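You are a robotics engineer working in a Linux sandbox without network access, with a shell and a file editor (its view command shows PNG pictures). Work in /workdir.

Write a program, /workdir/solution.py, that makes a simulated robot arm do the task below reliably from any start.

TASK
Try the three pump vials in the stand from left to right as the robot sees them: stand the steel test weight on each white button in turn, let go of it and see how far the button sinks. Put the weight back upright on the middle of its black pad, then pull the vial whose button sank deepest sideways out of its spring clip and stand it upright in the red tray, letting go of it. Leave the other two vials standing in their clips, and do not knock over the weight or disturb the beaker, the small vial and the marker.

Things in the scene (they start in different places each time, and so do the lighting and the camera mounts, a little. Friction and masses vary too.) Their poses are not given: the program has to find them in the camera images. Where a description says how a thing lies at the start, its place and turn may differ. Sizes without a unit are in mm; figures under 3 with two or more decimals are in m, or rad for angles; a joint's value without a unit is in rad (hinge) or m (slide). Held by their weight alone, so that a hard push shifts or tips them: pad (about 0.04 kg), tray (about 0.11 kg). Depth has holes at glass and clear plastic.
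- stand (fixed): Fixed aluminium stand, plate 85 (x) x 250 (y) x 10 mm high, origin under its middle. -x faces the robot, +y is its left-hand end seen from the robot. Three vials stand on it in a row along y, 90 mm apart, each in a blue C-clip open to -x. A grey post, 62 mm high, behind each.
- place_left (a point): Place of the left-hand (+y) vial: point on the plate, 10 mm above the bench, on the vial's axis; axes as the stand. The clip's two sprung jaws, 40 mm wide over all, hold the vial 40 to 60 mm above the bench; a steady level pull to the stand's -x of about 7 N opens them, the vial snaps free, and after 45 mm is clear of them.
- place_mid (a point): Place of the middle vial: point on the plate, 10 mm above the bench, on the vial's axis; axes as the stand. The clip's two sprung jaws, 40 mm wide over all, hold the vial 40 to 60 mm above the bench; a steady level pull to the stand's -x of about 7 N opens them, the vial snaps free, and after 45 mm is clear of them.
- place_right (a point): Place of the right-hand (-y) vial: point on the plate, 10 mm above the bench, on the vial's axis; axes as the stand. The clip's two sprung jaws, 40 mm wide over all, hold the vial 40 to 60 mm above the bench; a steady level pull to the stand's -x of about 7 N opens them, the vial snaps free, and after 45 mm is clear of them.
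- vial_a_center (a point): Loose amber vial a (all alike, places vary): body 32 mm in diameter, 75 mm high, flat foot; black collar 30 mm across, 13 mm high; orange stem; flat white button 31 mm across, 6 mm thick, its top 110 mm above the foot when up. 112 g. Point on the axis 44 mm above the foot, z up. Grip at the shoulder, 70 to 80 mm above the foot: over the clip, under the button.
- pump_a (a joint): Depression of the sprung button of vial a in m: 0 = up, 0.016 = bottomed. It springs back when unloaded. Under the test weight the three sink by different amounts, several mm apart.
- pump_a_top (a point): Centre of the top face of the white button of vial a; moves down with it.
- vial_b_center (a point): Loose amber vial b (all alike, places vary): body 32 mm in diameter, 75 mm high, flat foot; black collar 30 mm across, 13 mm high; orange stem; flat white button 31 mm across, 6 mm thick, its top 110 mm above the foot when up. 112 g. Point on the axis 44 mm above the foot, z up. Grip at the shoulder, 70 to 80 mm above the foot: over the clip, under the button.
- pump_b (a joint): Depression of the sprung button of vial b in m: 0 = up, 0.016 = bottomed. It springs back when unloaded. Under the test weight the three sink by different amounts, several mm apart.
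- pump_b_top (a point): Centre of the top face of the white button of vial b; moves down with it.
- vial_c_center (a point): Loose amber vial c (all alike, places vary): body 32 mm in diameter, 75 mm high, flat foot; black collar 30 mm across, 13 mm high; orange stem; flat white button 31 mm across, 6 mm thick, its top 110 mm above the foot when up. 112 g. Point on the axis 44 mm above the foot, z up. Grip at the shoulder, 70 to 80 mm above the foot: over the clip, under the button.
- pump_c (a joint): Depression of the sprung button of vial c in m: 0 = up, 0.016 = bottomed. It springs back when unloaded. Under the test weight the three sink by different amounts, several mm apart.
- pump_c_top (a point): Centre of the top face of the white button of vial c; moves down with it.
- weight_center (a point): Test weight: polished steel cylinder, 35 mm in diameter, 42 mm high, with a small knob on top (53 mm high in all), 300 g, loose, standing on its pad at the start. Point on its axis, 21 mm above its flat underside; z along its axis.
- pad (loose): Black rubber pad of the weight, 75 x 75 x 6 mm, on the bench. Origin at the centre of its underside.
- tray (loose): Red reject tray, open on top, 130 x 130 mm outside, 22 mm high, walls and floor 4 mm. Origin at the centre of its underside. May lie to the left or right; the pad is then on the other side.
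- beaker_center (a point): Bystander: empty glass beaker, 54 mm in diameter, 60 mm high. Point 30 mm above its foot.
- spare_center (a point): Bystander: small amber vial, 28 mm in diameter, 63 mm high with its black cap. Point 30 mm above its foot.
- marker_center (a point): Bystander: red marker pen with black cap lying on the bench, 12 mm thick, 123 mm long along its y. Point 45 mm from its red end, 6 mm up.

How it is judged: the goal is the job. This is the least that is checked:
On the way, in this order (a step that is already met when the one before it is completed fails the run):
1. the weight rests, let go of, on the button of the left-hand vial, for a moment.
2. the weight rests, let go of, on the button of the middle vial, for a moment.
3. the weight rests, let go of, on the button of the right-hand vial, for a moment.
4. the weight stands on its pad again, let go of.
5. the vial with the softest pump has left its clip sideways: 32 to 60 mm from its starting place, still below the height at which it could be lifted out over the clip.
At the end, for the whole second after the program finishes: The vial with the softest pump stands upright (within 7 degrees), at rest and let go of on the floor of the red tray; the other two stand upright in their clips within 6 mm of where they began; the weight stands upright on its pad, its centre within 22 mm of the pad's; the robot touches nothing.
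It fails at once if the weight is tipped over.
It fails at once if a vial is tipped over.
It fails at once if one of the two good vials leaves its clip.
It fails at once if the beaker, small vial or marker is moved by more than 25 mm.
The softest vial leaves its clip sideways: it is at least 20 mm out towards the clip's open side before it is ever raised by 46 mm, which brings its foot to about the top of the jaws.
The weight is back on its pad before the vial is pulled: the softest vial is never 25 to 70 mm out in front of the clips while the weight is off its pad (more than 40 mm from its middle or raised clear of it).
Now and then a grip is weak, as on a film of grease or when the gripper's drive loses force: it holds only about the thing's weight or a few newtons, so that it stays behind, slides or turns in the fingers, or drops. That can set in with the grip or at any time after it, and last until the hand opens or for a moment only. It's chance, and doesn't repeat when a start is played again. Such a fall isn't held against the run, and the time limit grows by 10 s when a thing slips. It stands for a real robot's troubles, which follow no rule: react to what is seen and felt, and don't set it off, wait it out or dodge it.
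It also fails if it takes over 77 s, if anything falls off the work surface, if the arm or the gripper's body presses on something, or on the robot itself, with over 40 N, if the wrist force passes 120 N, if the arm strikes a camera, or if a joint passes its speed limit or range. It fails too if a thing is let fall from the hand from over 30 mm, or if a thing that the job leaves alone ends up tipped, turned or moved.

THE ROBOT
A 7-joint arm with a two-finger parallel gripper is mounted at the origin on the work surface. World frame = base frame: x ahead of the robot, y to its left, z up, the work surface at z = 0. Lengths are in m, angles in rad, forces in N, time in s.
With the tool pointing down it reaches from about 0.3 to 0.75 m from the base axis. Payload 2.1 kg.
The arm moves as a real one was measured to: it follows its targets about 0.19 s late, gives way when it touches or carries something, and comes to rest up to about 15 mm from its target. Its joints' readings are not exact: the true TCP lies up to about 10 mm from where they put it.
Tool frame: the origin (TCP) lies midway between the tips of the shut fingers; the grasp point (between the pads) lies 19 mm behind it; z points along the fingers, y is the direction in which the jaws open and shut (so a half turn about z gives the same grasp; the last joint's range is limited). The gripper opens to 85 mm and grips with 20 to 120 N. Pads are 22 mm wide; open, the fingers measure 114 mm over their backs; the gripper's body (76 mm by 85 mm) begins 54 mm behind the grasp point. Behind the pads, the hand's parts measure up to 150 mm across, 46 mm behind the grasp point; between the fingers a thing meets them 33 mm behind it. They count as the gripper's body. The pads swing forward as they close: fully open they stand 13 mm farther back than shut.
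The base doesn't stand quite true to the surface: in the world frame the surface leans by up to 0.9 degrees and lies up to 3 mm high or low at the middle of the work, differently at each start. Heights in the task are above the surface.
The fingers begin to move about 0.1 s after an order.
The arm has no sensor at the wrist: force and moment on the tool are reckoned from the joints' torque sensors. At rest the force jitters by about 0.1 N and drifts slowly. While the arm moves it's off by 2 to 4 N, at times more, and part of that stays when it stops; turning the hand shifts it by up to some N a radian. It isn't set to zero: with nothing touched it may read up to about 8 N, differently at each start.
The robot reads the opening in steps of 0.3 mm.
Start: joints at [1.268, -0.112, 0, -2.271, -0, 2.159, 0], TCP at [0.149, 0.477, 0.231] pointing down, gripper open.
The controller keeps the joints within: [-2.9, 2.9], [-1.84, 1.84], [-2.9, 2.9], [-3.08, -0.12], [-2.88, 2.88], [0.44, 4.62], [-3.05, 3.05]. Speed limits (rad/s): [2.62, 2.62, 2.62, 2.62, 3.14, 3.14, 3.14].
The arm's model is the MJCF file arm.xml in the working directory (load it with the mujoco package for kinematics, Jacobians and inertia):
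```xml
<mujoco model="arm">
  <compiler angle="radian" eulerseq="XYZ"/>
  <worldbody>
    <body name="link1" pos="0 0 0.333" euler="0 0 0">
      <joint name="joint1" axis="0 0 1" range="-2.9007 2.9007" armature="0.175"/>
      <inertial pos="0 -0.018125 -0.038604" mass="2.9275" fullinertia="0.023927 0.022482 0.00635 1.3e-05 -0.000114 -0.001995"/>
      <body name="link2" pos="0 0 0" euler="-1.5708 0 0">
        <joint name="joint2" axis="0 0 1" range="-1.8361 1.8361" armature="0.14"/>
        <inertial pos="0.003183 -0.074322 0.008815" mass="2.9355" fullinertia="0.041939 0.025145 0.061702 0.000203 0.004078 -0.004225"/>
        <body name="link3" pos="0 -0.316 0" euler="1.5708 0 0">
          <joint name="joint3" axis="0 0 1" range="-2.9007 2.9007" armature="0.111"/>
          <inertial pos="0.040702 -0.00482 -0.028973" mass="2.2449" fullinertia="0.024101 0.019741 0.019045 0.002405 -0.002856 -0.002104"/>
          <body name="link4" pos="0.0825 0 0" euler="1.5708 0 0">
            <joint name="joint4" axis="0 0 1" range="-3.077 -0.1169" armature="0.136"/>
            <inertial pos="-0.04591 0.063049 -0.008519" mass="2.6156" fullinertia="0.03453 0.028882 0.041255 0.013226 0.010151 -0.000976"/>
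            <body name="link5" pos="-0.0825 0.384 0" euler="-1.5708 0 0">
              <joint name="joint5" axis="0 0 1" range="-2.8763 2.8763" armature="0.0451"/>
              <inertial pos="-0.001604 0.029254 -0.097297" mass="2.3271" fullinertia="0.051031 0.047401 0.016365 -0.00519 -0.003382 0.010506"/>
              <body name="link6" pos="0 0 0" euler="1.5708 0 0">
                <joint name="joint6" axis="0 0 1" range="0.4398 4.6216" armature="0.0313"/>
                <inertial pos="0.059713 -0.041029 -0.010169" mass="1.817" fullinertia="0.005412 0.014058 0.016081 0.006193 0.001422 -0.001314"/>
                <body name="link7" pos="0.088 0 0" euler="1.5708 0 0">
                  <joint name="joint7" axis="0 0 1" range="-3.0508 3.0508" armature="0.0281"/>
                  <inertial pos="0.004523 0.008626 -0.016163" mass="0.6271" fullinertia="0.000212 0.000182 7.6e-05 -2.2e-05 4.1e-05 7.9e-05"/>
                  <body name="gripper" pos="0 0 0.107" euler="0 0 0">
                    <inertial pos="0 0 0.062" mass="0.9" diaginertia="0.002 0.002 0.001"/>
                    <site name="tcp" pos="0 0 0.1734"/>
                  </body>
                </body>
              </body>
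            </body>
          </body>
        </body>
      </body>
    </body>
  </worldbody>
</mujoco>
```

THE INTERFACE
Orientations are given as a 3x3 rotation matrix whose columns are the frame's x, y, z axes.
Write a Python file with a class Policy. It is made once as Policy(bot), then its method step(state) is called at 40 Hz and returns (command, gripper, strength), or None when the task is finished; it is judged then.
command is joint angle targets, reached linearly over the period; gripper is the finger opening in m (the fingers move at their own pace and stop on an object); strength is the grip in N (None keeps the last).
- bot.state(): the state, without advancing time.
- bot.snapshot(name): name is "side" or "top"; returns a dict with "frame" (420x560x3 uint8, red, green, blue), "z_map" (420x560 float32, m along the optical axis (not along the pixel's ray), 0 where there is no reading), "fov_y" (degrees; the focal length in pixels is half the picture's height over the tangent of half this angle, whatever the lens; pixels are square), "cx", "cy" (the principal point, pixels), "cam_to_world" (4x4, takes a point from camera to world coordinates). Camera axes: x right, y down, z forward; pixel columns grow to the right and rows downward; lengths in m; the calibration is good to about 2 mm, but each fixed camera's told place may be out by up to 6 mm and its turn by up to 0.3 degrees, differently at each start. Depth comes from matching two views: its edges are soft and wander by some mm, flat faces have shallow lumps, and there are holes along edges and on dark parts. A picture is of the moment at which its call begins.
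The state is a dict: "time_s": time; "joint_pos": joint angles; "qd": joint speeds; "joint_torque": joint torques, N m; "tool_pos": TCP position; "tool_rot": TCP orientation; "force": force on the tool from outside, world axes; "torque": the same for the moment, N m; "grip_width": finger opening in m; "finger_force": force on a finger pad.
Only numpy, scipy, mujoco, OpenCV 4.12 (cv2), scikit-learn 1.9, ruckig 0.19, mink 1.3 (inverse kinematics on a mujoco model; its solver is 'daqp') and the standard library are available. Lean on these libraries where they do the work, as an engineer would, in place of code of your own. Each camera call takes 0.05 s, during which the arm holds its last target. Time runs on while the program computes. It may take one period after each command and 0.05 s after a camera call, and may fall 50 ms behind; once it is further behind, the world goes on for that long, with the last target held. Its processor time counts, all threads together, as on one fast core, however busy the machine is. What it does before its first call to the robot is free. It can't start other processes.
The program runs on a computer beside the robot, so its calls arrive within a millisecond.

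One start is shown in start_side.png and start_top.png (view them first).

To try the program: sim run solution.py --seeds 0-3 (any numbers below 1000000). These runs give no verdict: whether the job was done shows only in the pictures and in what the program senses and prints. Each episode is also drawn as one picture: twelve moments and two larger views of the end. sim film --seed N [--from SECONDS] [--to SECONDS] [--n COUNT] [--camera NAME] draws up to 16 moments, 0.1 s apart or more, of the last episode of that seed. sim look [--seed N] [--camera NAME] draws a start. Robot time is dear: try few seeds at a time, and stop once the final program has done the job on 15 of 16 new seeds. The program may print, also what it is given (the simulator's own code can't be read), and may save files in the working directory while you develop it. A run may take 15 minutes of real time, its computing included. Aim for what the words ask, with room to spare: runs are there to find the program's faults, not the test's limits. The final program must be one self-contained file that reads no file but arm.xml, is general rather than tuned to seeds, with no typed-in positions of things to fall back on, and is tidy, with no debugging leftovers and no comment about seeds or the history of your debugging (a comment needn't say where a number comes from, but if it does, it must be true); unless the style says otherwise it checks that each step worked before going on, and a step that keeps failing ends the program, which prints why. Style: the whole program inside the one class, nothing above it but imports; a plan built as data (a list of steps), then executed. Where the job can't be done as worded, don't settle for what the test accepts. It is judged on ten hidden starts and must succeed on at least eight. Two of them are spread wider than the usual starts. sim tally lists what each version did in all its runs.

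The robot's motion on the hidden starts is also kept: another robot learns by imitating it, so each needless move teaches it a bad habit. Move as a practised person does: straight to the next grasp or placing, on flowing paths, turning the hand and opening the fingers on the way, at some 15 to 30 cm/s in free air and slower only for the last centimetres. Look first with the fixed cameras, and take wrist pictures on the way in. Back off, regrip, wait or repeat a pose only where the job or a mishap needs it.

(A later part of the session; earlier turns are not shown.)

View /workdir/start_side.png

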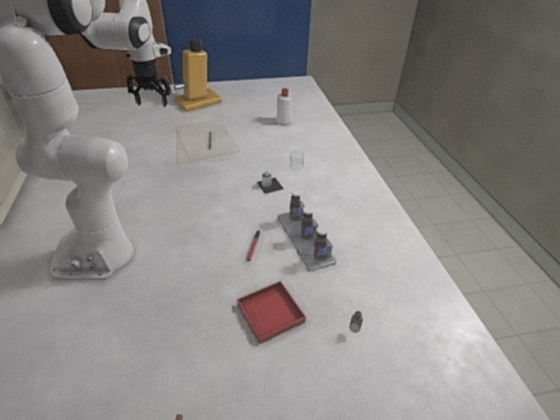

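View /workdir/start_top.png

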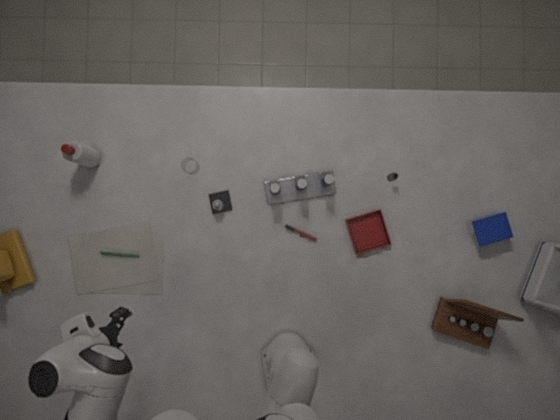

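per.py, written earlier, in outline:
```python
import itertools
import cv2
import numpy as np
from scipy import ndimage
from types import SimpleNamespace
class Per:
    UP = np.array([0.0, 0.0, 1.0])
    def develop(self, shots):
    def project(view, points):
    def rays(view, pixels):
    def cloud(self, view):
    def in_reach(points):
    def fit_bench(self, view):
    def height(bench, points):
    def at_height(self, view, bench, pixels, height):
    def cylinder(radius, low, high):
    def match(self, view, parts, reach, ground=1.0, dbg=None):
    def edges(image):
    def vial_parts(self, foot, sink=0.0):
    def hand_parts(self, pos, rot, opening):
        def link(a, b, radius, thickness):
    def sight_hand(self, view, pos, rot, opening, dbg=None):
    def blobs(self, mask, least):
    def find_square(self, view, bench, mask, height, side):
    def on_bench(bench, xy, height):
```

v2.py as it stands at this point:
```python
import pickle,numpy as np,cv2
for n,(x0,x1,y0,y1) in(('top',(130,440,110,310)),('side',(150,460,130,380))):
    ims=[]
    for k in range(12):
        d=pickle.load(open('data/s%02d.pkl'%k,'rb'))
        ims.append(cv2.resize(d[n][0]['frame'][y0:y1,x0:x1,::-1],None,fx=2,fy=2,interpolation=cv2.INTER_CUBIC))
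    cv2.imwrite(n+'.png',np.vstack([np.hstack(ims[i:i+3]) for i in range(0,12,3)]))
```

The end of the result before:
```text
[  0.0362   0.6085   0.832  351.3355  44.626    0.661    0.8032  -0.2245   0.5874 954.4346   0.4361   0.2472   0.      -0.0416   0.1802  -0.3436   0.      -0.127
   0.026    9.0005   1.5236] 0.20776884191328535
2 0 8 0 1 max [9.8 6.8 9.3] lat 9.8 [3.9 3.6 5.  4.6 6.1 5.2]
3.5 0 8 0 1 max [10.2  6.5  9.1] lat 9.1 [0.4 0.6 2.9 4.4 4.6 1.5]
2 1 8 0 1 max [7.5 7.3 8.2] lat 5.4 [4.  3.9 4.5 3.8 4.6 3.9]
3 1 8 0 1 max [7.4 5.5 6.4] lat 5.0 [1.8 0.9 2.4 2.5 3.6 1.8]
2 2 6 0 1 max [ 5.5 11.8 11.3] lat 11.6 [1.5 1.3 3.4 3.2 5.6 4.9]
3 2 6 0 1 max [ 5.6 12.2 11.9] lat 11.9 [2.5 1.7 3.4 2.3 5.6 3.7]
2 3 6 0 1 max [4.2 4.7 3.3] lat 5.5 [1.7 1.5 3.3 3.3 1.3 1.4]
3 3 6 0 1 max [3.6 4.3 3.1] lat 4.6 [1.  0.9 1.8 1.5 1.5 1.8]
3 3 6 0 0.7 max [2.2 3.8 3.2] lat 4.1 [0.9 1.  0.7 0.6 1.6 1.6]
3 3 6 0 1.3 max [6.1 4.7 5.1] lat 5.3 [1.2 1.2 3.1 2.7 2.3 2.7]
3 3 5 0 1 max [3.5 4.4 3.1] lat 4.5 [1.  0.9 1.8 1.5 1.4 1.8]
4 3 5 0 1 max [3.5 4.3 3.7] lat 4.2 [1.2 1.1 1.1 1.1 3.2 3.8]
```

```bash
cd /workdir; cat > solution.py <<'E'
import itertools
from collections import deque
from types import SimpleNamespace

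import cv2
import mink
import mujoco
import numpy as np
from scipy import ndimage, spatial


class Policy:
    class Failure(Exception):
        pass

    UP = np.array([0.0, 0.0, 1.0])
    TICK = 0.025

    PLATE_TOP, PAD_TOP, TRAY_FLOOR = 0.010, 0.006, 0.004
    VIAL_HEIGHT, VIAL_PITCH = 0.110, 0.090
    WEIGHT = SimpleNamespace(name="weight", width=0.035, height=0.053, grip=0.010, strength=60)
    VIAL = SimpleNamespace(name="vial", width=0.032, height=0.110, grip=0.061, strength=100)
    OPEN = 0.062
    FAST, BRISK, SLOW = 0.27, 0.16, 0.055
    TURN_RATE = 1.5
    MARGIN = 0.025

    JOINT_STIFFNESS = np.diag([35.0, 26, 44, 22, 31, 22, 9])
    JOINT_DAMPING = np.diag([4.3, 6.5, 5.4, 5.4, 3.2, 2.2, 1.1])
    HAND_STIFFNESS = np.diag([390.0, 390, 390, 14, 14, 14])
    HAND_DAMPING = np.diag([39.0, 39, 39, 2, 2, 2])
    FRICTION = np.array([0.8, 0.85, 0.5, 0.6, 0.5, 0.55, 0.3])

    def __init__(self, bot):
        cv2.setNumThreads(1)
        self.bot = bot
        self.model = mujoco.MjModel.from_xml_path("arm.xml")
        self.arm = mink.Configuration(self.model)
        self.tool_task = mink.FrameTask("tcp", "site", 1.0, 1.0)
        self.elbow_task = mink.PostureTask(self.model, [0, 0, 0.02, 0, 0, 0, 0])
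        self.elbow_task.set_target(np.zeros(7))
        self.state = bot.state()
        self.arm.update(self.state["joint_pos"])
        heading = self.state["tool_rot"][:, 0]
        self.lead = np.append(self.state["tool_pos"], np.arctan2(heading[1], heading[0]))
        self.route = deque()
        self.window = np.hanning(22)[1:-1] / np.hanning(22).sum()
        self.trail = deque([self.lead] * 20, 20)
        self.joints = deque([self.arm.q] * 5, 5)
        self.trim = np.zeros(7)
        self.sense = np.zeros(7)
        self.trimming = True
        self.clock = self.state["time_s"]
        self.offset = np.zeros(3)
        self.opening, self.strength = self.state["grip_width"], self.WEIGHT.strength
        self.sinks = {}
        self.plan = [
            (self.survey,),
            (self.fetch_weight,),
            (self.try_pump, 0),
            (self.try_pump, 1),
            (self.try_pump, 2),
            (self.return_weight,),
            (self.pull_softest,),
            (self.reject_vial,),
        ]
        self.script = self.execute()

    def execute(self):
        for action, *args in self.plan:
            yield from action(*args)

    def step(self, state):
        self.state = state
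        try:
            next(self.script)
        except StopIteration:
            return None
        except self.Failure as why:
            print(f"Stopped: {why}")
            return None
        self.state = self.bot.state()
        ticks = round((self.state["time_s"] - self.clock) / self.TICK)
        self.clock = self.state["time_s"]
        for _ in range(ticks if 1 <= ticks <= 4 else 1):
            self.advance()
        return self.servo(), self.opening, self.strength

    # ---------------------------------------------------------------- steps

    def survey(self):
        top, side = self.look("top", 2), self.look("side", 2)
        self.read_scene(top, side)
        yield

    def fetch_weight(self):
        self.opening = self.OPEN
        grip = self.weight + self.UP * self.WEIGHT.grip
        yaw = self.free_yaw(grip, self.facing(grip))
        yield from self.travel(grip, yaw, lift=0, descent=0.065)
        self.sight_hand()
        self.descend(grip, yaw)
        yield from self.until(lambda: not self.route)
        self.sight_hand()
        yield from self.settle()
        self.sight_hand()
        yield from self.close(self.WEIGHT)

    def try_pump(self, index):
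        spot = self.vials[index] + self.UP * (self.VIAL_HEIGHT + self.WEIGHT.grip - 0.004)
        yaw = self.facing(spot)
        yield from self.travel(spot, yaw, lift=0.035, descent=0.03, hang=self.WEIGHT.grip)
        self.sight_hand()
        self.descend(spot, yaw)
        yield from self.settle()
        self.sight_hand()
        self.vial_offsets[index] = self.offset
        yield from self.release(0.056)
        for _ in range(4):
            yield from self.pause(0.15)
            self.look("side")
        self.sinks[index] = index == 1
        yield from self.close(self.WEIGHT)

    def return_weight(self):
        spot = self.pad + self.UP * (self.WEIGHT.grip - 0.002)
        yaw = self.free_yaw(spot, self.facing(spot))
        yield from self.travel(spot, yaw, lift=0.035, descent=0.04, hang=self.WEIGHT.grip)
        self.sight_hand()
        self.descend(spot, yaw)
        yield from self.settle()
        self.sight_hand()
        yield from self.release(self.OPEN)

    def pull_softest(self):
        index = max(self.sinks, key=self.sinks.get)
        grip = self.vials[index] + self.UP * self.VIAL.grip
        yaw = np.arctan2(-self.out[1], -self.out[0])
        yield from self.travel(grip, yaw, lift=0.07, descent=0.075)
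        self.offset = self.vial_offsets[index]
        self.descend(grip, yaw)
        yield from self.settle()
        self.look("side")
        yield from self.close(self.VIAL)
        self.go(grip + 0.058 * self.out + 0.002 * self.UP, yaw, 0.07)
        yield from self.until(lambda: not self.route)

    def reject_vial(self):
        spot = self.tray + self.UP * (self.VIAL.grip - 0.002)
        yaw = self.free_yaw(spot, self.lead[3])
        yield from self.travel(spot, yaw, lift=0.03, descent=0.045, hang=self.VIAL.grip)
        self.look("side")
        self.descend(spot, yaw)
        yield from self.settle()
        self.look("side")
        yield from self.release(self.OPEN)
        self.go(spot + 0.08 * self.UP, yaw, self.BRISK)
        yield from self.settle()
        self.look("side")

    # ---------------------------------------------------------------- hand

    def close(self, thing):
        self.trimming = False
        self.opening, self.strength = 0.0, thing.strength
        yield from self.pause(0.6)

    def release(self, opening):
        self.trimming = False
        self.opening = opening
        yield from self.until(lambda: self.state["grip_width"] > opening - 0.004, 1.0)

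    # ---------------------------------------------------------------- motion

    def until(self, condition, timeout=10.0):
        end = self.state["time_s"] + timeout
        while not condition() and self.state["time_s"] < end:
            yield

    def pause(self, seconds):
        yield from self.until(lambda: False, seconds)

    def settle(self):
        yield from self.until(lambda: not self.route and np.linalg.norm(self.trail[4] - self.lead) < 1e-6)
        yield from self.pause(0.15)
        yield from self.until(lambda: np.linalg.norm(self.state["tool_pos"] - self.lead[:3]) < 0.0015, 0.4)

    def go(self, point, yaw, speed):
        self.trimming = True
        self.route.append((np.append(point, yaw), speed))

    def descend(self, point, yaw):
        if self.lead[2] + self.offset[2] - point[2] > 0.035:
            self.go(point + 0.025 * self.UP, yaw, self.BRISK)
        self.go(point, yaw, self.SLOW)

    def travel(self, point, yaw, lift, descent, hang=0.0):
        start, start_yaw = self.lead[:3] + self.offset, self.lead[3]
        share = np.linspace(0, 1, 40)
        line = start + share[:, None] * (point - start)
        apart = spatial.distance.cdist(line[:, :2], self.obstacles[:, :2])
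        below = np.select([apart < 0.06, apart < 0.095], [hang, -0.035], -1.0)
        line[:, 2] = (self.obstacles[:, 2] + below).max(1) + self.MARGIN
        line[0, 2] = max(line[0, 2], start[2] + lift)
        line[-1, 2] = max(line[-1, 2], point[2] + descent)
        outline = np.vstack([np.c_[share, line[:, 2]], [(0.5, -10.0)]])
        corners = np.sort(spatial.ConvexHull(outline).vertices)[:-1]
        self.go(start + self.UP * min(lift, 0.02), start_yaw, 0.09)
        for i in corners:
            self.go(line[i], start_yaw + share[i] * (yaw - start_yaw), self.FAST if i else self.BRISK)
        yield from self.until(lambda: not self.route)

    def advance(self):
        left = self.TICK
        while self.route and left > 0:
            goal, speed = self.route[0]
            way = goal - np.append(self.offset, 0) - self.lead
            needed = max(np.linalg.norm(way[:3]) / speed, abs(way[3]) / self.TURN_RATE)
            if needed <= left:
                self.route.popleft()
            self.lead = self.lead + way * (left / max(needed, left))
            left -= needed
        self.trail.append(self.lead)
        pose = self.window @ np.array(self.trail)
        turn = mink.SO3.from_z_radians(pose[3]) @ mink.SO3.from_x_radians(np.pi)
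        self.tool_task.set_target(mink.SE3.from_rotation_and_translation(turn, pose[:3]))
        for _ in range(2):
            move = mink.solve_ik(self.arm, [self.tool_task, self.elbow_task], 1.0, "daqp", 1e-8)
            self.arm.integrate_inplace(move, 1.0)
        self.joints.append(self.arm.q)

    def servo(self):
        due, _, before, now, after = self.joints
        speed = (after - before) / (2 * self.TICK)
        accel = (after - 2 * now + before) / self.TICK ** 2
        if self.trimming:
            self.trim = np.clip(self.trim + 3.0 * self.TICK * (due - self.state["joint_pos"]), -0.05, 0.05)
        self.sense = np.clip(self.sense + speed * self.TICK / 0.001, -1, 1)
        jac, inertial = np.zeros((6, 7)), np.zeros(7)
        mujoco.mj_forward(self.model, self.arm.data)
        mujoco.mj_jacBody(self.model, self.arm.data, jac[:3], jac[3:], self.model.body("gripper").id)
        mujoco.mj_mulM(self.model, self.arm.data, inertial, accel)
        torque = inertial + (self.JOINT_DAMPING + jac.T @ self.HAND_DAMPING @ jac) @ speed + self.FRICTION * self.sense
        command = now + self.trim + np.linalg.solve(self.JOINT_STIFFNESS + jac.T @ self.HAND_STIFFNESS @ jac, torque)
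        return np.clip(command, *(self.model.jnt_range + (0.03, -0.03)).T)

    def facing(self, point):
        """The yaw at which the side camera looks through the gap between the fingers."""
        return np.arctan2(*(point - self.eye)[1::-1])

    def free_yaw(self, point, wanted):
        """The yaw nearest to the wanted one at which the open hand has room at a point."""
        near = self.obstacles - point
        near = near[near[:, 2] > -0.005]
        half_span = np.interp(near[:, 2], [0.03, 0.04, 0.06], [0.046, 0.063, 0.072])
        half_depth = np.interp(near[:, 2], [0.03, 0.07, 0.1], [0.014, 0.022, 0.044])

        def merit(yaw):
            depth = abs(near[:, :2] @ (np.cos(yaw), np.sin(yaw))) - half_depth
            span = abs(near[:, :2] @ (-np.sin(yaw), np.cos(yaw))) - half_span
            return np.maximum(depth, span).min(initial=0.015) - 0.004 * abs(yaw - wanted)

        return max(wanted + np.radians(np.arange(-90, 61, 10)), key=merit)

    # ---------------------------------------------------------------- reading the scene

    def read_scene(self, top, side):
        self.eye = side.eye
        self.top_bench, self.bench = self.fit_bench(top), self.fit_bench(side)
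        points = self.cloud(top)
        heights = np.where(top.depth > 0, self.height(self.top_bench, points), np.nan)
        buttons = self.find_buttons(top, points, heights)
        row = (buttons[0] - buttons[2]) / np.linalg.norm(buttons[0] - buttons[2])
        self.out = np.cross(self.UP, row)
        places = [buttons.mean(0) + k * self.VIAL_PITCH * row for k in (1, 0, -1)]

        feet = [self.on_bench(place, self.PLATE_TOP) for place in places]
        shift, quality = self.match(side, [part for foot in feet for part in self.vial_parts(foot)], 7)
        if quality < 0.5:
            raise self.Failure("the side camera does not show the vials where the top camera does")
        pixel = self.project(side, feet[1] + self.UP * self.VIAL_HEIGHT) + shift
        self.top_shift = (self.at_height(side, self.bench, pixel, 0.12) - places[1]) * (1, 1, 0)
        self.vials = [self.on_bench(place + self.top_shift, self.PLATE_TOP) for place in places]
        self.vial_offsets = {}

        red = top.rgb[..., 0] > 1.35 * top.rgb[..., 1] + 5
        red = ndimage.binary_opening(red, np.ones((7, 7)))
        tray = self.find_square(top, red, 0.012, 0.125, "red tray")
        self.tray = self.on_bench(tray.middle + self.top_shift, self.TRAY_FLOOR)

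        around = cv2.morphologyEx(cv2.blur(top.grey, (3, 3)), cv2.MORPH_CLOSE, np.ones((41, 41)))
        dark = (top.grey < 0.68 * around) & ~red & ~(heights > 0.06)
        dark = ndimage.binary_opening(dark, np.ones((3, 3)))
        pad = self.find_square(top, dark, self.PAD_TOP, 0.075, "black pad")
        self.pad = self.on_bench(pad.middle + self.top_shift, self.PAD_TOP)

        on_pad = np.linalg.norm((points - pad.middle)[..., :2], axis=2) < 0.05
        tops = self.blobs(on_pad & (heights > 0.032), 25)
        if not tops:
            raise self.Failure("the weight is not on its pad")
        pixel = max(tops, key=len).mean(0)
        foot = self.at_height(top, self.top_bench, pixel, 0.048) - 0.042 * self.UP
        pixel += self.match(top, [(pad.corners, 0.2), *self.weight_parts(foot)], 3)[0]
        self.weight = self.on_bench(self.at_height(top, self.top_bench, pixel, 0.048) + self.top_shift, self.PAD_TOP)

        glass = ndimage.binary_opening(top.depth == 0, np.ones((3, 3)))
        points[glass] = self.at_height(top, self.top_bench, np.argwhere(glass)[:, ::-1], 0.03)
        heights[glass] = 0.065
        solid = (heights > 0.015) & (heights < 0.17) & self.in_reach(points)
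        solid &= np.linalg.norm((points - pad.middle)[..., :2], axis=2) > 0.056
        self.obstacles = self.on_bench(points[solid] + self.top_shift, heights[solid])

    def find_buttons(self, top, points, heights):
        spots = [self.at_height(top, self.top_bench, pixels.mean(0), 0.12)
                 for pixels in self.blobs((abs(heights - 0.12) < 0.02) & self.in_reach(points), 20)
                 if len(pixels) < 160]

        def misfit(trio):
            left, middle, right = trio
            return abs(np.linalg.norm(left - right) - 2 * self.VIAL_PITCH) + np.linalg.norm(left + right - 2 * middle)

        trios = [t for t in itertools.permutations(spots, 3) if np.cross(t[2], t[0])[2] > 0 and misfit(t) < 0.04]
        if not trios:
            raise self.Failure("no row of three vials in sight")
        pixels = [self.project(top, spot) + self.match(top, self.vial_parts(spot - self.UP * self.VIAL_HEIGHT), 3, 0.8)[0]
                  for spot in min(trios, key=misfit)]
        return self.at_height(top, self.top_bench, pixels, 0.12)

    def find_square(self, top, mask, height, side, name):
        squares = []
        for pixels in self.blobs(mask, 120):
            points = self.at_height(top, self.top_bench, pixels, height)
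            box = cv2.minAreaRect(points[:, :2].astype(np.float32))
            corners = np.c_[cv2.boxPoints(box), np.full(4, points[:, 2].mean())]
            misfit = abs(np.array(box[1]) - side).max()
            if misfit < 0.35 * side and self.in_reach(corners.mean(0)):
                squares.append(SimpleNamespace(misfit=misfit, corners=corners, middle=corners.mean(0)))
        if not squares:
            raise self.Failure(f"the {name} is not in sight")
        return min(squares, key=lambda square: square.misfit)

    def sight_hand(self):
        pos, rot = self.state["tool_pos"], self.state["tool_rot"]
        view = self.look("side")
        shift, quality = self.match(view, self.hand_parts(pos, rot, self.state["grip_width"]), 8)
        middle = pos - 0.09 * rot[:, 2]
        ray = self.rays(view, self.project(view, middle) + shift)
        offset = view.eye + ray * ((middle - view.eye) @ view.rot[:, 2]) - middle
        front = np.cross(rot[:, 2], np.cross(view.eye - pos, rot[:, 2]))
        front /= np.linalg.norm(front)
        across = np.cross(front, rot[:, 2])
        rings = [(0.037, back) for back in np.linspace(0.138, 0.168, 8)]
        rings += [(0.0443, back) for back in np.linspace(0.19, 0.22, 8)]
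        skin = np.array([pos + offset - back * rot[:, 2] + radius * (np.cos(a) * front + np.sin(a) * across)
                         for radius, back in rings for a in np.linspace(-0.5, 0.5, 11)])
        cols, rows = np.round(self.project(view, skin)).astype(int).T
        gaps = view.depth[rows, cols] - (skin - view.eye) @ view.rot[:, 2]
        gaps = gaps[abs(gaps) < 0.03]
        if quality > 0.55 and len(gaps) > 40:
            self.offset = offset + ray * np.median(gaps)
        return view

    # ---------------------------------------------------------------- shapes

    @staticmethod
    def cylinder(radius, low, high):
        turn = np.linspace(0, 2 * np.pi, 24, endpoint=False)
        ring = radius * np.c_[np.cos(turn), np.sin(turn)]
        return np.c_[np.vstack([ring, ring]), np.repeat([low, high], 24)]

    def vial_parts(self, foot):
        return [(foot + self.cylinder(0.016, 0, 0.075), 0.3), (foot + self.cylinder(0.015, 0.075, 0.088), 0.2),
                (foot + self.cylinder(0.0155, 0.104, 0.110), 1.1)]

    def weight_parts(self, foot):
        return [(foot + self.cylinder(0.0175, 0, 0.042), 0.45), (foot + self.cylinder(0.0175, 0.041, 0.042), 0.65)]

    def hand_parts(self, pos, rot, opening):
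        def link(a, b, radius, depth):
            return np.array([(x, y + dy, z + dz) for x in (-depth, depth) for y, z in (a, b)
                             for dy, dz in ((radius, 0), (-radius, 0), (0, radius), (0, -radius))])

        spread = opening / 2 - 0.005
        swing = np.array([spread, np.sqrt(0.05715 ** 2 - spread ** 2)])
        angle = 0.59 - np.arctan2(*swing)
        inner, outer = np.array([0.0132, 0.0717]), np.array([0.0306, 0.0657])
        elbow = outer + 0.031 * np.array([np.cos(angle), np.sin(angle)])
        knuckle = inner + swing
        finger = [link(outer, elbow, 0.002, 0.011), link(elbow, outer + swing, 0.005, 0.011),
                  link(inner, knuckle, 0.004, 0.018), link(knuckle, outer + swing, 0.003, 0.010),
                  link(knuckle + (-0.004, 0.004), knuckle + (-0.004, 0.039), 0.005, 0.011)]
        black = finger + [part * (1, -1, 1) for part in finger]
        black += [self.cylinder(0.036, -0.01, 0.053), link((-0.024, 0.075), (0.024, 0.075), 0.011, 0.021)]
        parts = [(part, 0.2) for part in black]
        parts += [(self.cylinder(0.044, -0.02, -0.008), 0.8), (self.cylinder(0.06, -0.1, -0.03), None)]
        flange = pos - 0.1734 * rot[:, 2]
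        return [(flange + part @ rot.T, shade) for part, shade in parts]

    # ---------------------------------------------------------------- cameras

    def look(self, camera, count=1):
        return self.develop([self.bot.snapshot(camera) for _ in range(count)])

    @staticmethod
    def develop(shots):
        shot = shots[0]
        depths = np.array([s["z_map"] for s in shots])
        rgb = np.mean([s["frame"] for s in shots], axis=0, dtype=np.float32)
        return SimpleNamespace(
            rgb=rgb, grey=cv2.cvtColor(rgb, cv2.COLOR_RGB2GRAY),
            depth=depths.sum(0) / np.maximum((depths > 0).sum(0), 1),
            focal=rgb.shape[0] / 2 / np.tan(np.radians(shot["fov_y"]) / 2),
            centre=np.array([shot["cx"], shot["cy"]]),
            rot=shot["cam_to_world"][:3, :3], eye=shot["cam_to_world"][:3, 3])

    @staticmethod
    def project(view, points):
        local = (points - view.eye) @ view.rot
        return local[..., :2] / local[..., 2:] * view.focal + view.centre

    @staticmethod
    def rays(view, pixels):
        return (pixels - view.centre) / view.focal @ view.rot[:, :2].T + view.rot[:, 2]

    def cloud(self, view):
        rows, cols = np.indices(view.depth.shape)
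        return view.eye + self.rays(view, np.dstack([cols, rows])) * view.depth[..., None]

    @staticmethod
    def in_reach(points):
        radius = np.hypot(points[..., 0], points[..., 1])
        return (points[..., 0] > 0.2) & (radius > 0.27) & (radius < 0.85) & (abs(points[..., 1]) < 0.55)

    def fit_bench(self, view):
        points = self.cloud(view)[::2, ::2]
        points = points[self.in_reach(points) & (abs(points[..., 2]) < 0.03)]
        rows = np.c_[points[:, :2], np.ones(len(points))]
        keep = np.ones(len(points), bool)
        for limit in (0.01, 0.007, 0.005, 0.005):
            bench = np.linalg.lstsq(rows[keep], points[keep, 2], rcond=None)[0]
            keep = abs(rows @ bench - points[:, 2]) < limit
        return bench

    @staticmethod
    def height(bench, points):
        return points[..., 2] - points[..., :2] @ bench[:2] - bench[2]

    def on_bench(self, points, height):
        return points + np.multiply.outer(height - self.height(self.bench, points), self.UP)

    def at_height(self, view, bench, pixels, height):
        rays = self.rays(view, np.asarray(pixels, float))
        depth = (height - self.height(bench, view.eye)) / (rays[..., 2] - rays[..., :2] @ bench[:2])
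        return view.eye + rays * depth[..., None]

    @staticmethod
    def blobs(mask, least):
        found = ndimage.value_indices(ndimage.label(mask)[0], ignore_value=0).values()
        return [np.c_[cols, rows] for rows, cols in found if len(rows) >= least]

    @staticmethod
    def edges(image):
        return np.dstack([cv2.Sobel(image, cv2.CV_32F, 1, 0), cv2.Sobel(image, cv2.CV_32F, 0, 1)])

    def match(self, view, parts, reach, ground=1.0):
        fine, zoom = 8, 15
        outlines = [(self.project(view, points), shade) for points, shade in parts]
        drawn = np.vstack([outline for outline, shade in outlines if shade is not None])
        low = np.floor(drawn.min(0)).astype(int) - 4
        size = np.ceil(drawn.max(0)).astype(int) + 5 - low
        shades = np.full(size[::-1] * fine, ground, np.float32)
        counted = np.ones_like(shades)
        for outline, shade in outlines:
            hull = cv2.convexHull(np.round((outline - low + 0.5) * fine - 0.5).astype(np.int32))
            cv2.fillConvexPoly(counted, hull, float(shade is not None))
            if shade is not None:
                cv2.fillConvexPoly(shades, hull, shade)
        shades, counted = (cv2.resize(a, tuple(size), interpolation=cv2.INTER_AREA) for a in (shades, counted))
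        model = self.edges(cv2.GaussianBlur(shades, (0, 0), 0.6)) * counted[..., None]
        middle = low + (size - 1) / 2
        patch = cv2.getRectSubPix(view.grey, tuple(size + 2 * reach), tuple(middle))
        score = cv2.matchTemplate(self.edges(patch), model, cv2.TM_CCORR)
        peak = cv2.minMaxLoc(cv2.resize(score, None, fx=zoom, fy=zoom, interpolation=cv2.INTER_LANCZOS4))[3]
        shift = (np.array(peak) + 0.5) / zoom - 0.5 - reach
        power = (model ** 2).sum(2)
        near = power > 0.02 * power.max()
        found = self.edges(cv2.getRectSubPix(view.grey, tuple(size), tuple(middle + shift)))[near]
        return shift, (found * model[near]).sum() / np.sqrt(power[near].sum() * (found ** 2).sum() + 1e-9)
E
cat > devtail.py <<'E'


import pickle as _pk, sys as _sys, zlib as _z
_Base = Policy
class Policy(_Base):
    def __init__(s, bot):
        s.LOG=[]; s.SN=[]; s.EV=[]
        class B:
            state=staticmethod(bot.state)
            @staticmethod
            def snapshot(n):
                st=bot.state(); r=bot.snapshot(n); f=_sys._getframe(); names=[]
                while f: names.append(f.f_code.co_name); f=f.f_back
                r2=dict(r); r2['z_map']=(r['z_map']*5000).clip(0,65535).astype(np.uint16)
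                s.SN.append(dict(cam=n,st=st,shot=r2,who=[a for a in names[1:] if a not in('look','step','execute','<listcomp>')][:4],offset=s.offset.copy())); return r
        super().__init__(B)
    def step(s, st):
        try: r=super().step(st)
        except Exception:
            import traceback; traceback.print_exc(); r=None
        s.LOG.append((st,r,s.window@np.array(s.trail),s.offset.copy(),s.trim.copy()))
        if r is None or st['time_s']>76:
            keep={k:v for k,v in s.__dict__.items() if k in('vials','pad','tray','weight','bench','top_bench','top_shift','out','obstacles','eye','sinks','vial_offsets')}
            tag='%d'%(abs(s.SN[0]['shot']['cam_to_world'][:3,3]).sum()*1e6%1e5)
            _pk.dump(dict(log=s.LOG,sn=s.SN[:52],**keep),open('data/r%s.pkl'%tag,'wb')); print('tag',tag,len(s.SN))
        return r
E
cat > t4.py <<'E'
import pickle,numpy as np,cv2,time
from solution import Policy
from per import sheet
np.set_printoptions(precision=1,suppress=True,linewidth=170)
ims=[]
for k in range(12):
    d=pickle.load(open('data/s%02d.pkl'%k,'rb'));p=Policy.__new__(Policy);top=p.develop(d['top'][:2]);side=p.develop(d['side'][:2])
    t=time.process_time();p.read_scene(top,side);t=time.process_time()-t
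    g=p.weight+[0,0,.01];print(k,round(t,2),p.weight*1e3,(p.weight-p.pad)*1e3,p.tray*1e3,np.degrees(p.free_yaw(g,p.facing(g))-p.facing(g)),len(p.obstacles))
    for v,sh in((top,-p.top_shift+[0,0,0]),(side,0)):
        f=lambda P:P if v is side else P+sh+np.multiply.outer(p.height(p.bench,P)-p.height(p.top_bench,P+sh),p.UP)
        c=p.project(v,f(p.pad+[0,0,.02])).round();a=cv2.resize(cv2.getRectSubPix(v.rgb[...,::-1].astype(np.uint8).copy(),(45,45),tuple(c)),None,fx=7,fy=7,interpolation=cv2.INTER_CUBIC)
        for P in np.vstack([p.weight+p.cylinder(.0175,0,.042),p.pad]): cv2.circle(a,tuple(((p.project(v,f(P))-c+22.5)*7).astype(int).tolist()),1,(0,0,255),-1)
        ims.append(a)
sheet(ims,6)
E
python t4.py
```

View /workdir/o.png

```text
0 0.11 [ 562.2 -316.3    7. ] [12.3  5.6 -0. ] [391.3 279.7  12.3] 29.999999999999993 905
1 0.1 [ 514.9 -322.2    2. ] [ 2.4 -0.7 -0. ] [510.6 319.3  -1.3] 0.0 852
2 0.1 [ 472.5 -282.2   -5.7] [ 0.9 11.6  0. ] [421.5 305.4  -8.9] 0.0 777
3 0.1 [ 588.3 -140.     8.3] [-12.3   9.    0.1] [453.2 194.6   7.8] 0.0 879
4 0.09 [544.3 150.6  13.7] [-4.2  6.9  0.1] [ 379.9 -214.9    6.1] 0.0 813
5 0.09 [500.9 203.7   9.7] [-1.7  6.1  0.1] [ 445.3 -185.3    2.9] 0.0 835
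6 0.11 [ 486.7 -191.1    1.9] [ 9.  -1.8  0. ] [437.1 235.4   5. ] 0.0 810
7 0.1 [ 500.4 -280.7    2.3] [ 4.8  1.6 -0.1] [542.3 298.3  -0.7] 0.0 863
8 0.1 [420.4 216.7   7. ] [-5.4 -3.7  0. ] [ 500.6 -224.2    6.2] 0.0 834
9 0.1 [375.5 286.7   9.7] [-14.1   5.3   0.1] [ 570.9 -283.5    4.9] 0.0 836
10 0.1 [339.3 337.6  14.1] [-0.  -1.7 -0. ] [ 528.8 -296.6    3.9] 0.0 821
11 0.1 [ 525.6 -318.8   10.3] [-5.7  6.5 -0.1] [353.1 303.8   5.1] 0.0 764
```

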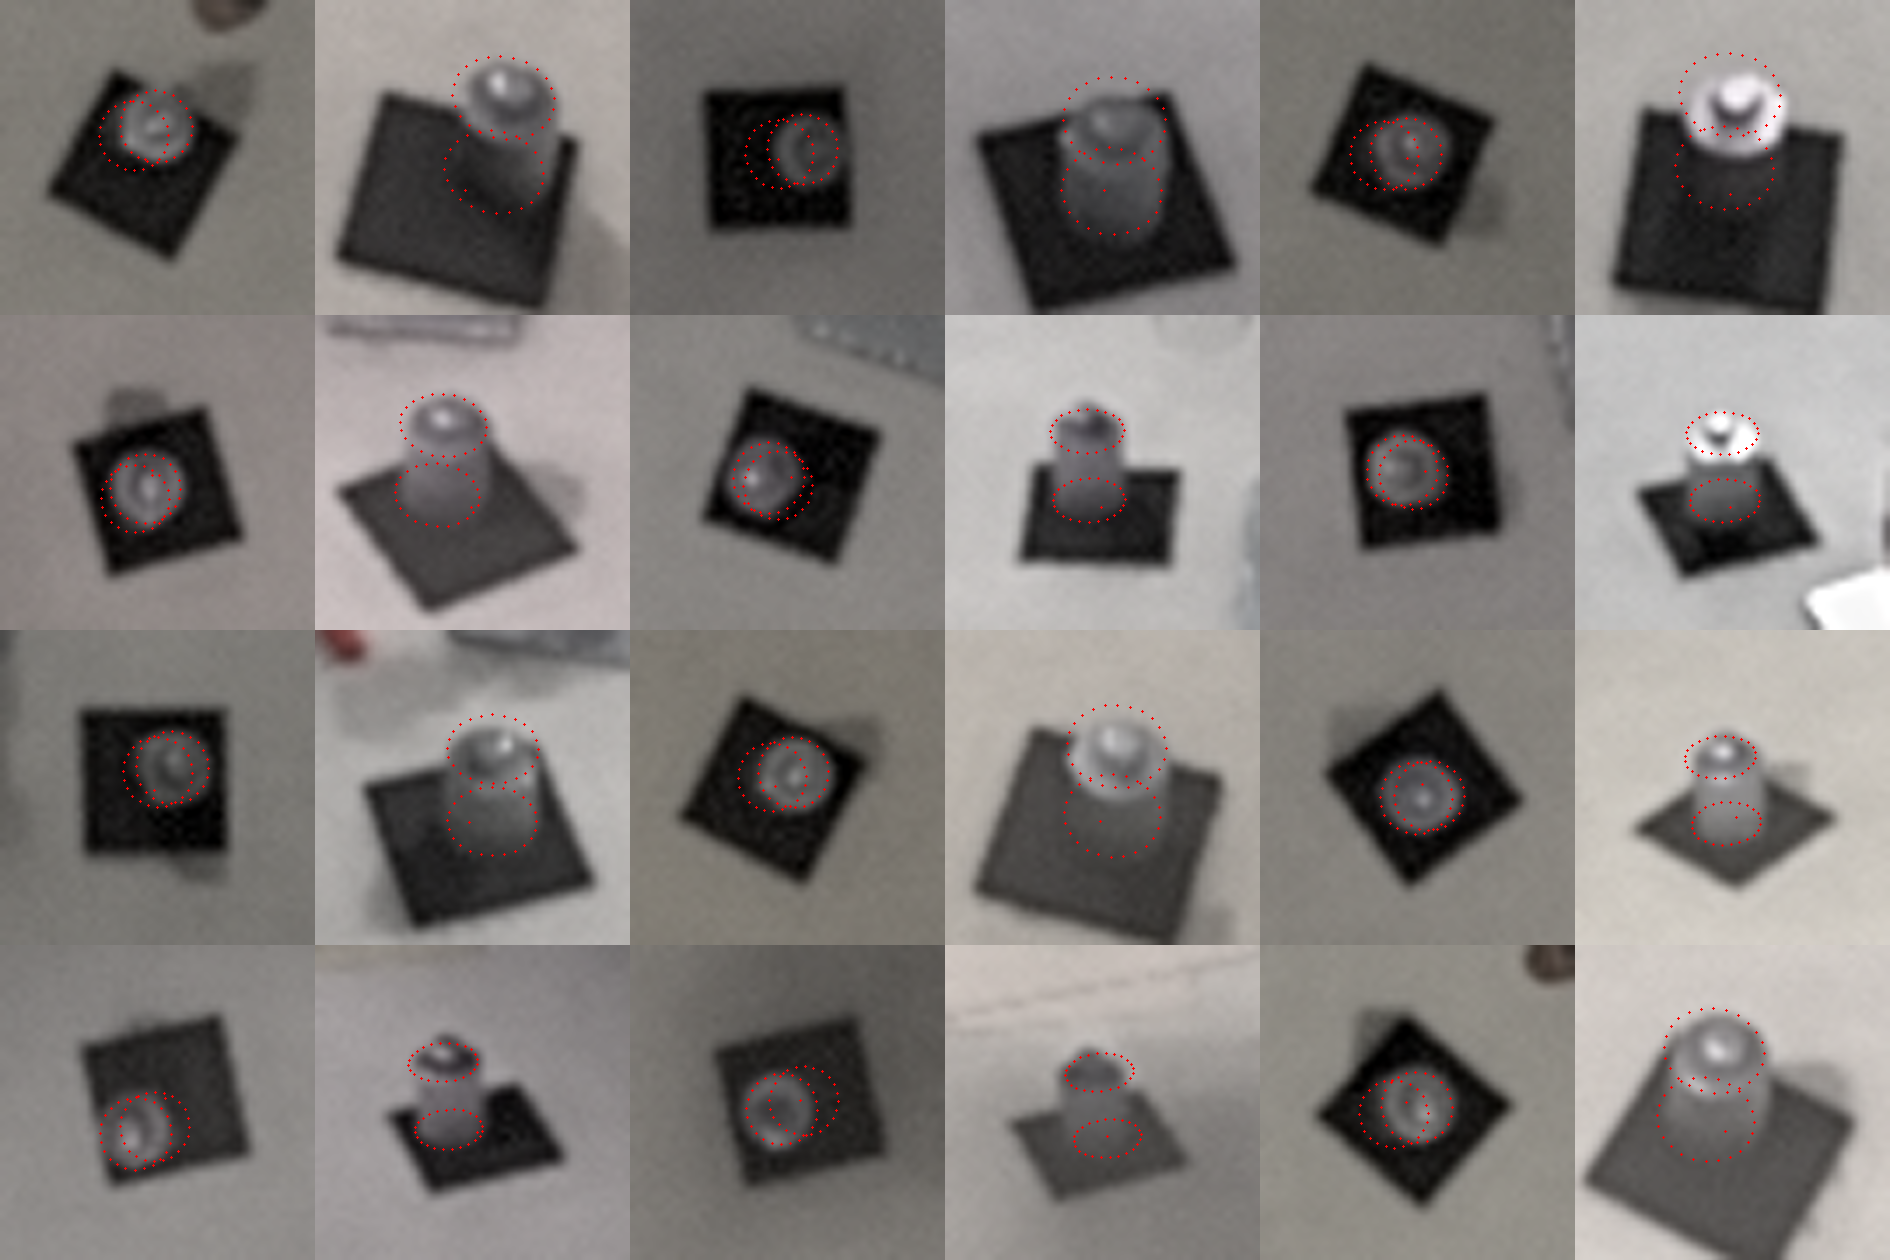

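```bash
cd /workdir; cat > t5.py <<'E'
import pickle,numpy as np,cv2,time
from solution import Policy
from scipy import ndimage
np.set_printoptions(precision=1,suppress=True,linewidth=170)
R=[]
for k in range(12):
    d=pickle.load(open('data/s%02d.pkl'%k,'rb'));p=Policy.__new__(Policy);top=p.develop(d['top']);side=p.develop(d['side'])
    p.read_scene(top,side)
    def best(v,b,c,half,h0,h1,extra):
        o=[]
        for a in np.radians(np.arange(0,90,3.)):
            sq=np.array([[np.cos(a+i*np.pi/2),np.sin(a+i*np.pi/2),0] for i in range(4)])*half*2**.5
            c0=c-p.height(b,c)*p.UP;parts=[(np.vstack([c0+sq+h0*p.UP,c0+sq+h1*p.UP]),.3)]+[(c0+e,None) for e in extra]
            s,q=p.match(v,parts,5);o.append((q,p.at_height(v,b,p.project(v,c0)+s,0)))
        return max(o,key=lambda x:x[0])
    for name,c,half,h1,ex in(('pad',p.pad,.0375,.006,[p.weight-p.pad+p.cylinder(.024,0,.06)]),('tray',p.tray,.065,.022,[])):
        qt,a=best(top,p.top_bench,c-p.top_shift,half,0,h1,ex);qs,b=best(side,p.bench,c,half,0,h1,ex)
        R.append((c[1]*1e3,c[0]*1e3,name,k,(b-a-p.top_shift)[:2]*1e3,(a+p.top_shift-c)[:2]*1e3,round(qt,2),round(qs,2),(p.bench-p.top_bench)[:2]*1e3))
for r in sorted(R,key=lambda r:r[0]): print('%.0f %.0f'%r[:2],*r[2:])
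# plane residual pattern, averaged over starts
for n in('top','side'):
    A=[]
    for k in range(12):
        d=pickle.load(open('data/s%02d.pkl'%k,'rb'));v=p.develop(d[n]);h=p.height(p.fit_bench(v),p.cloud(v));h[abs(h)>.008]=np.nan;A.append(h)
    A=np.array(A).reshape(12,7,60,8,70);print(n);print(np.nanmedian(A,axis=(0,2,4))*1e3)
E
python t5.py 2>/dev/null
```

```text
-324 531 pad 11 [ 1.1 -1.3] [-3.4 -4.7] 0.93 0.96 [2.5 2.1]
-322 550 pad 0 [ 0.4 -0.3] [-2.1  0.3] 0.94 0.93 [-3.7  0.6]
-321 512 pad 1 [-0.8 -0.9] [ 0.7 -1. ] 0.94 0.92 [-0.1 -6.1]
-297 529 tray 10 [-1.8 -5.5] [-1.5  2.2] 0.92 0.86 [-1.  -0.7]
-294 472 pad 2 [-1.9 -5.3] [0.9 1. ] 0.94 0.93 [ 3.2 -2.1]
-283 571 tray 9 [-3.3 -5.6] [-0.7  1. ] 0.92 0.9 [3.  1.6]
-282 496 pad 7 [ 1.2 -3.5] [-1.7  0.6] 0.95 0.95 [-4.   4.6]
-224 501 tray 8 [-0.1 -3.7] [-0.1  2.4] 0.88 0.85 [-0.1 -1.4]
-215 380 tray 4 [-0.5 -0.8] [ 0.5 -1. ] 0.89 0.87 [0.7 1.2]
-189 478 pad 6 [-2.  -3.9] [ 3.8 -0.2] 0.91 0.94 [-5.   0.1]
-185 445 tray 5 [-1.5 -4.5] [-0.2  0.7] 0.91 0.87 [2.6 0.6]
-149 601 pad 3 [0.7 0.5] [-7.5 -2.9] 0.93 0.93 [-3.5 -0.2]
144 548 pad 4 [-0.8 -0.8] [0.7 0.5] 0.94 0.92 [0.7 1.2]
195 453 tray 3 [-0.9 -3.4] [ 1.5 -0.9] 0.93 0.92 [-3.5 -0.2]
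198 502 pad 5 [-2.5 -2.2] [-0.   0.5] 0.92 0.93 [2.6 0.6]
220 425 pad 8 [0.8 0.8] [-0.9 -0. ] 0.94 0.93 [-0.1 -1.4]
234 437 tray 6 [-2.6 -3.5] [-0.9 -1.2] 0.85 0.9 [-5.   0.1]
279 391 tray 0 [-2.7 -4.8] [ 0.9 -1.9] 0.83 0.88 [-3.7  0.6]
282 390 pad 9 [-0.7  1.3] [-0.2  0.9] 0.94 0.92 [3.  1.6]
298 542 tray 7 [-3.8 -2.6] [-0.3 -2.2] 0.88 0.83 [-4.   4.6]
304 354 tray 11 [-0.3 -2.3] [ 0.2 -1.4] 0.9 0.92 [2.5 2.1]
306 422 tray 2 [-0.3 -3.2] [-0.7 -1.7] 0.85 0.89 [ 3.2 -2.1]
319 511 tray 1 [-1.7 -4.1] [-0.  -1.7] 0.86 0.87 [-0.1 -6.1]
339 340 pad 10 [-4.7 -0.6] [-0.7  0.2] 0.96 0.96 [-1.  -0.7]
top
[[-0.   0.3  0.2  0.2  0.2  0.2  0.2  0.1]
 [-0.7 -0.3 -0.2 -0.3 -0.   0.1  0.   0. ]
 [-0.4 -0.3 -0.1 -0.1  0.   0.   0.   0.2]
 [-0.5 -0.3 -0.2  0.1  0.2  0.2  0.1  0.2]
 [-0.2  1.4  0.1 -0.2 -0.1 -0.1 -0.1  0.2]
 [-0.5 -0.3 -0.3 -0.4 -0.2 -0.3  0.3  0.1]
 [-0.5 -0.5 -0.6 -0.3 -0.1 -0.1 -0.1  0. ]]
side
[[ nan  nan  1.3  0.5  0.1  0.   0.2  0.7]
 [ 0.4 -0.6  0.3 -0.6 -0.5 -0.1  0.   0.1]
 [ 0.5 -0.2  0.3 -0.2 -0.3  0.2 -0.3  0. ]
 [-0.3  0.  -0.3  0.  -0.1 -0.3  0.1  0. ]
 [ 0.   0.  -0.  -0.   0.1 -0.1 -0.1 -0. ]
 [-0.1 -0.1  0.   0.   0.1  0.1 -0.1  0.4]
 [ 0.  -0.1 -0.1 -0.1 -0.1  0.1 -0.1 -0. ]]
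```

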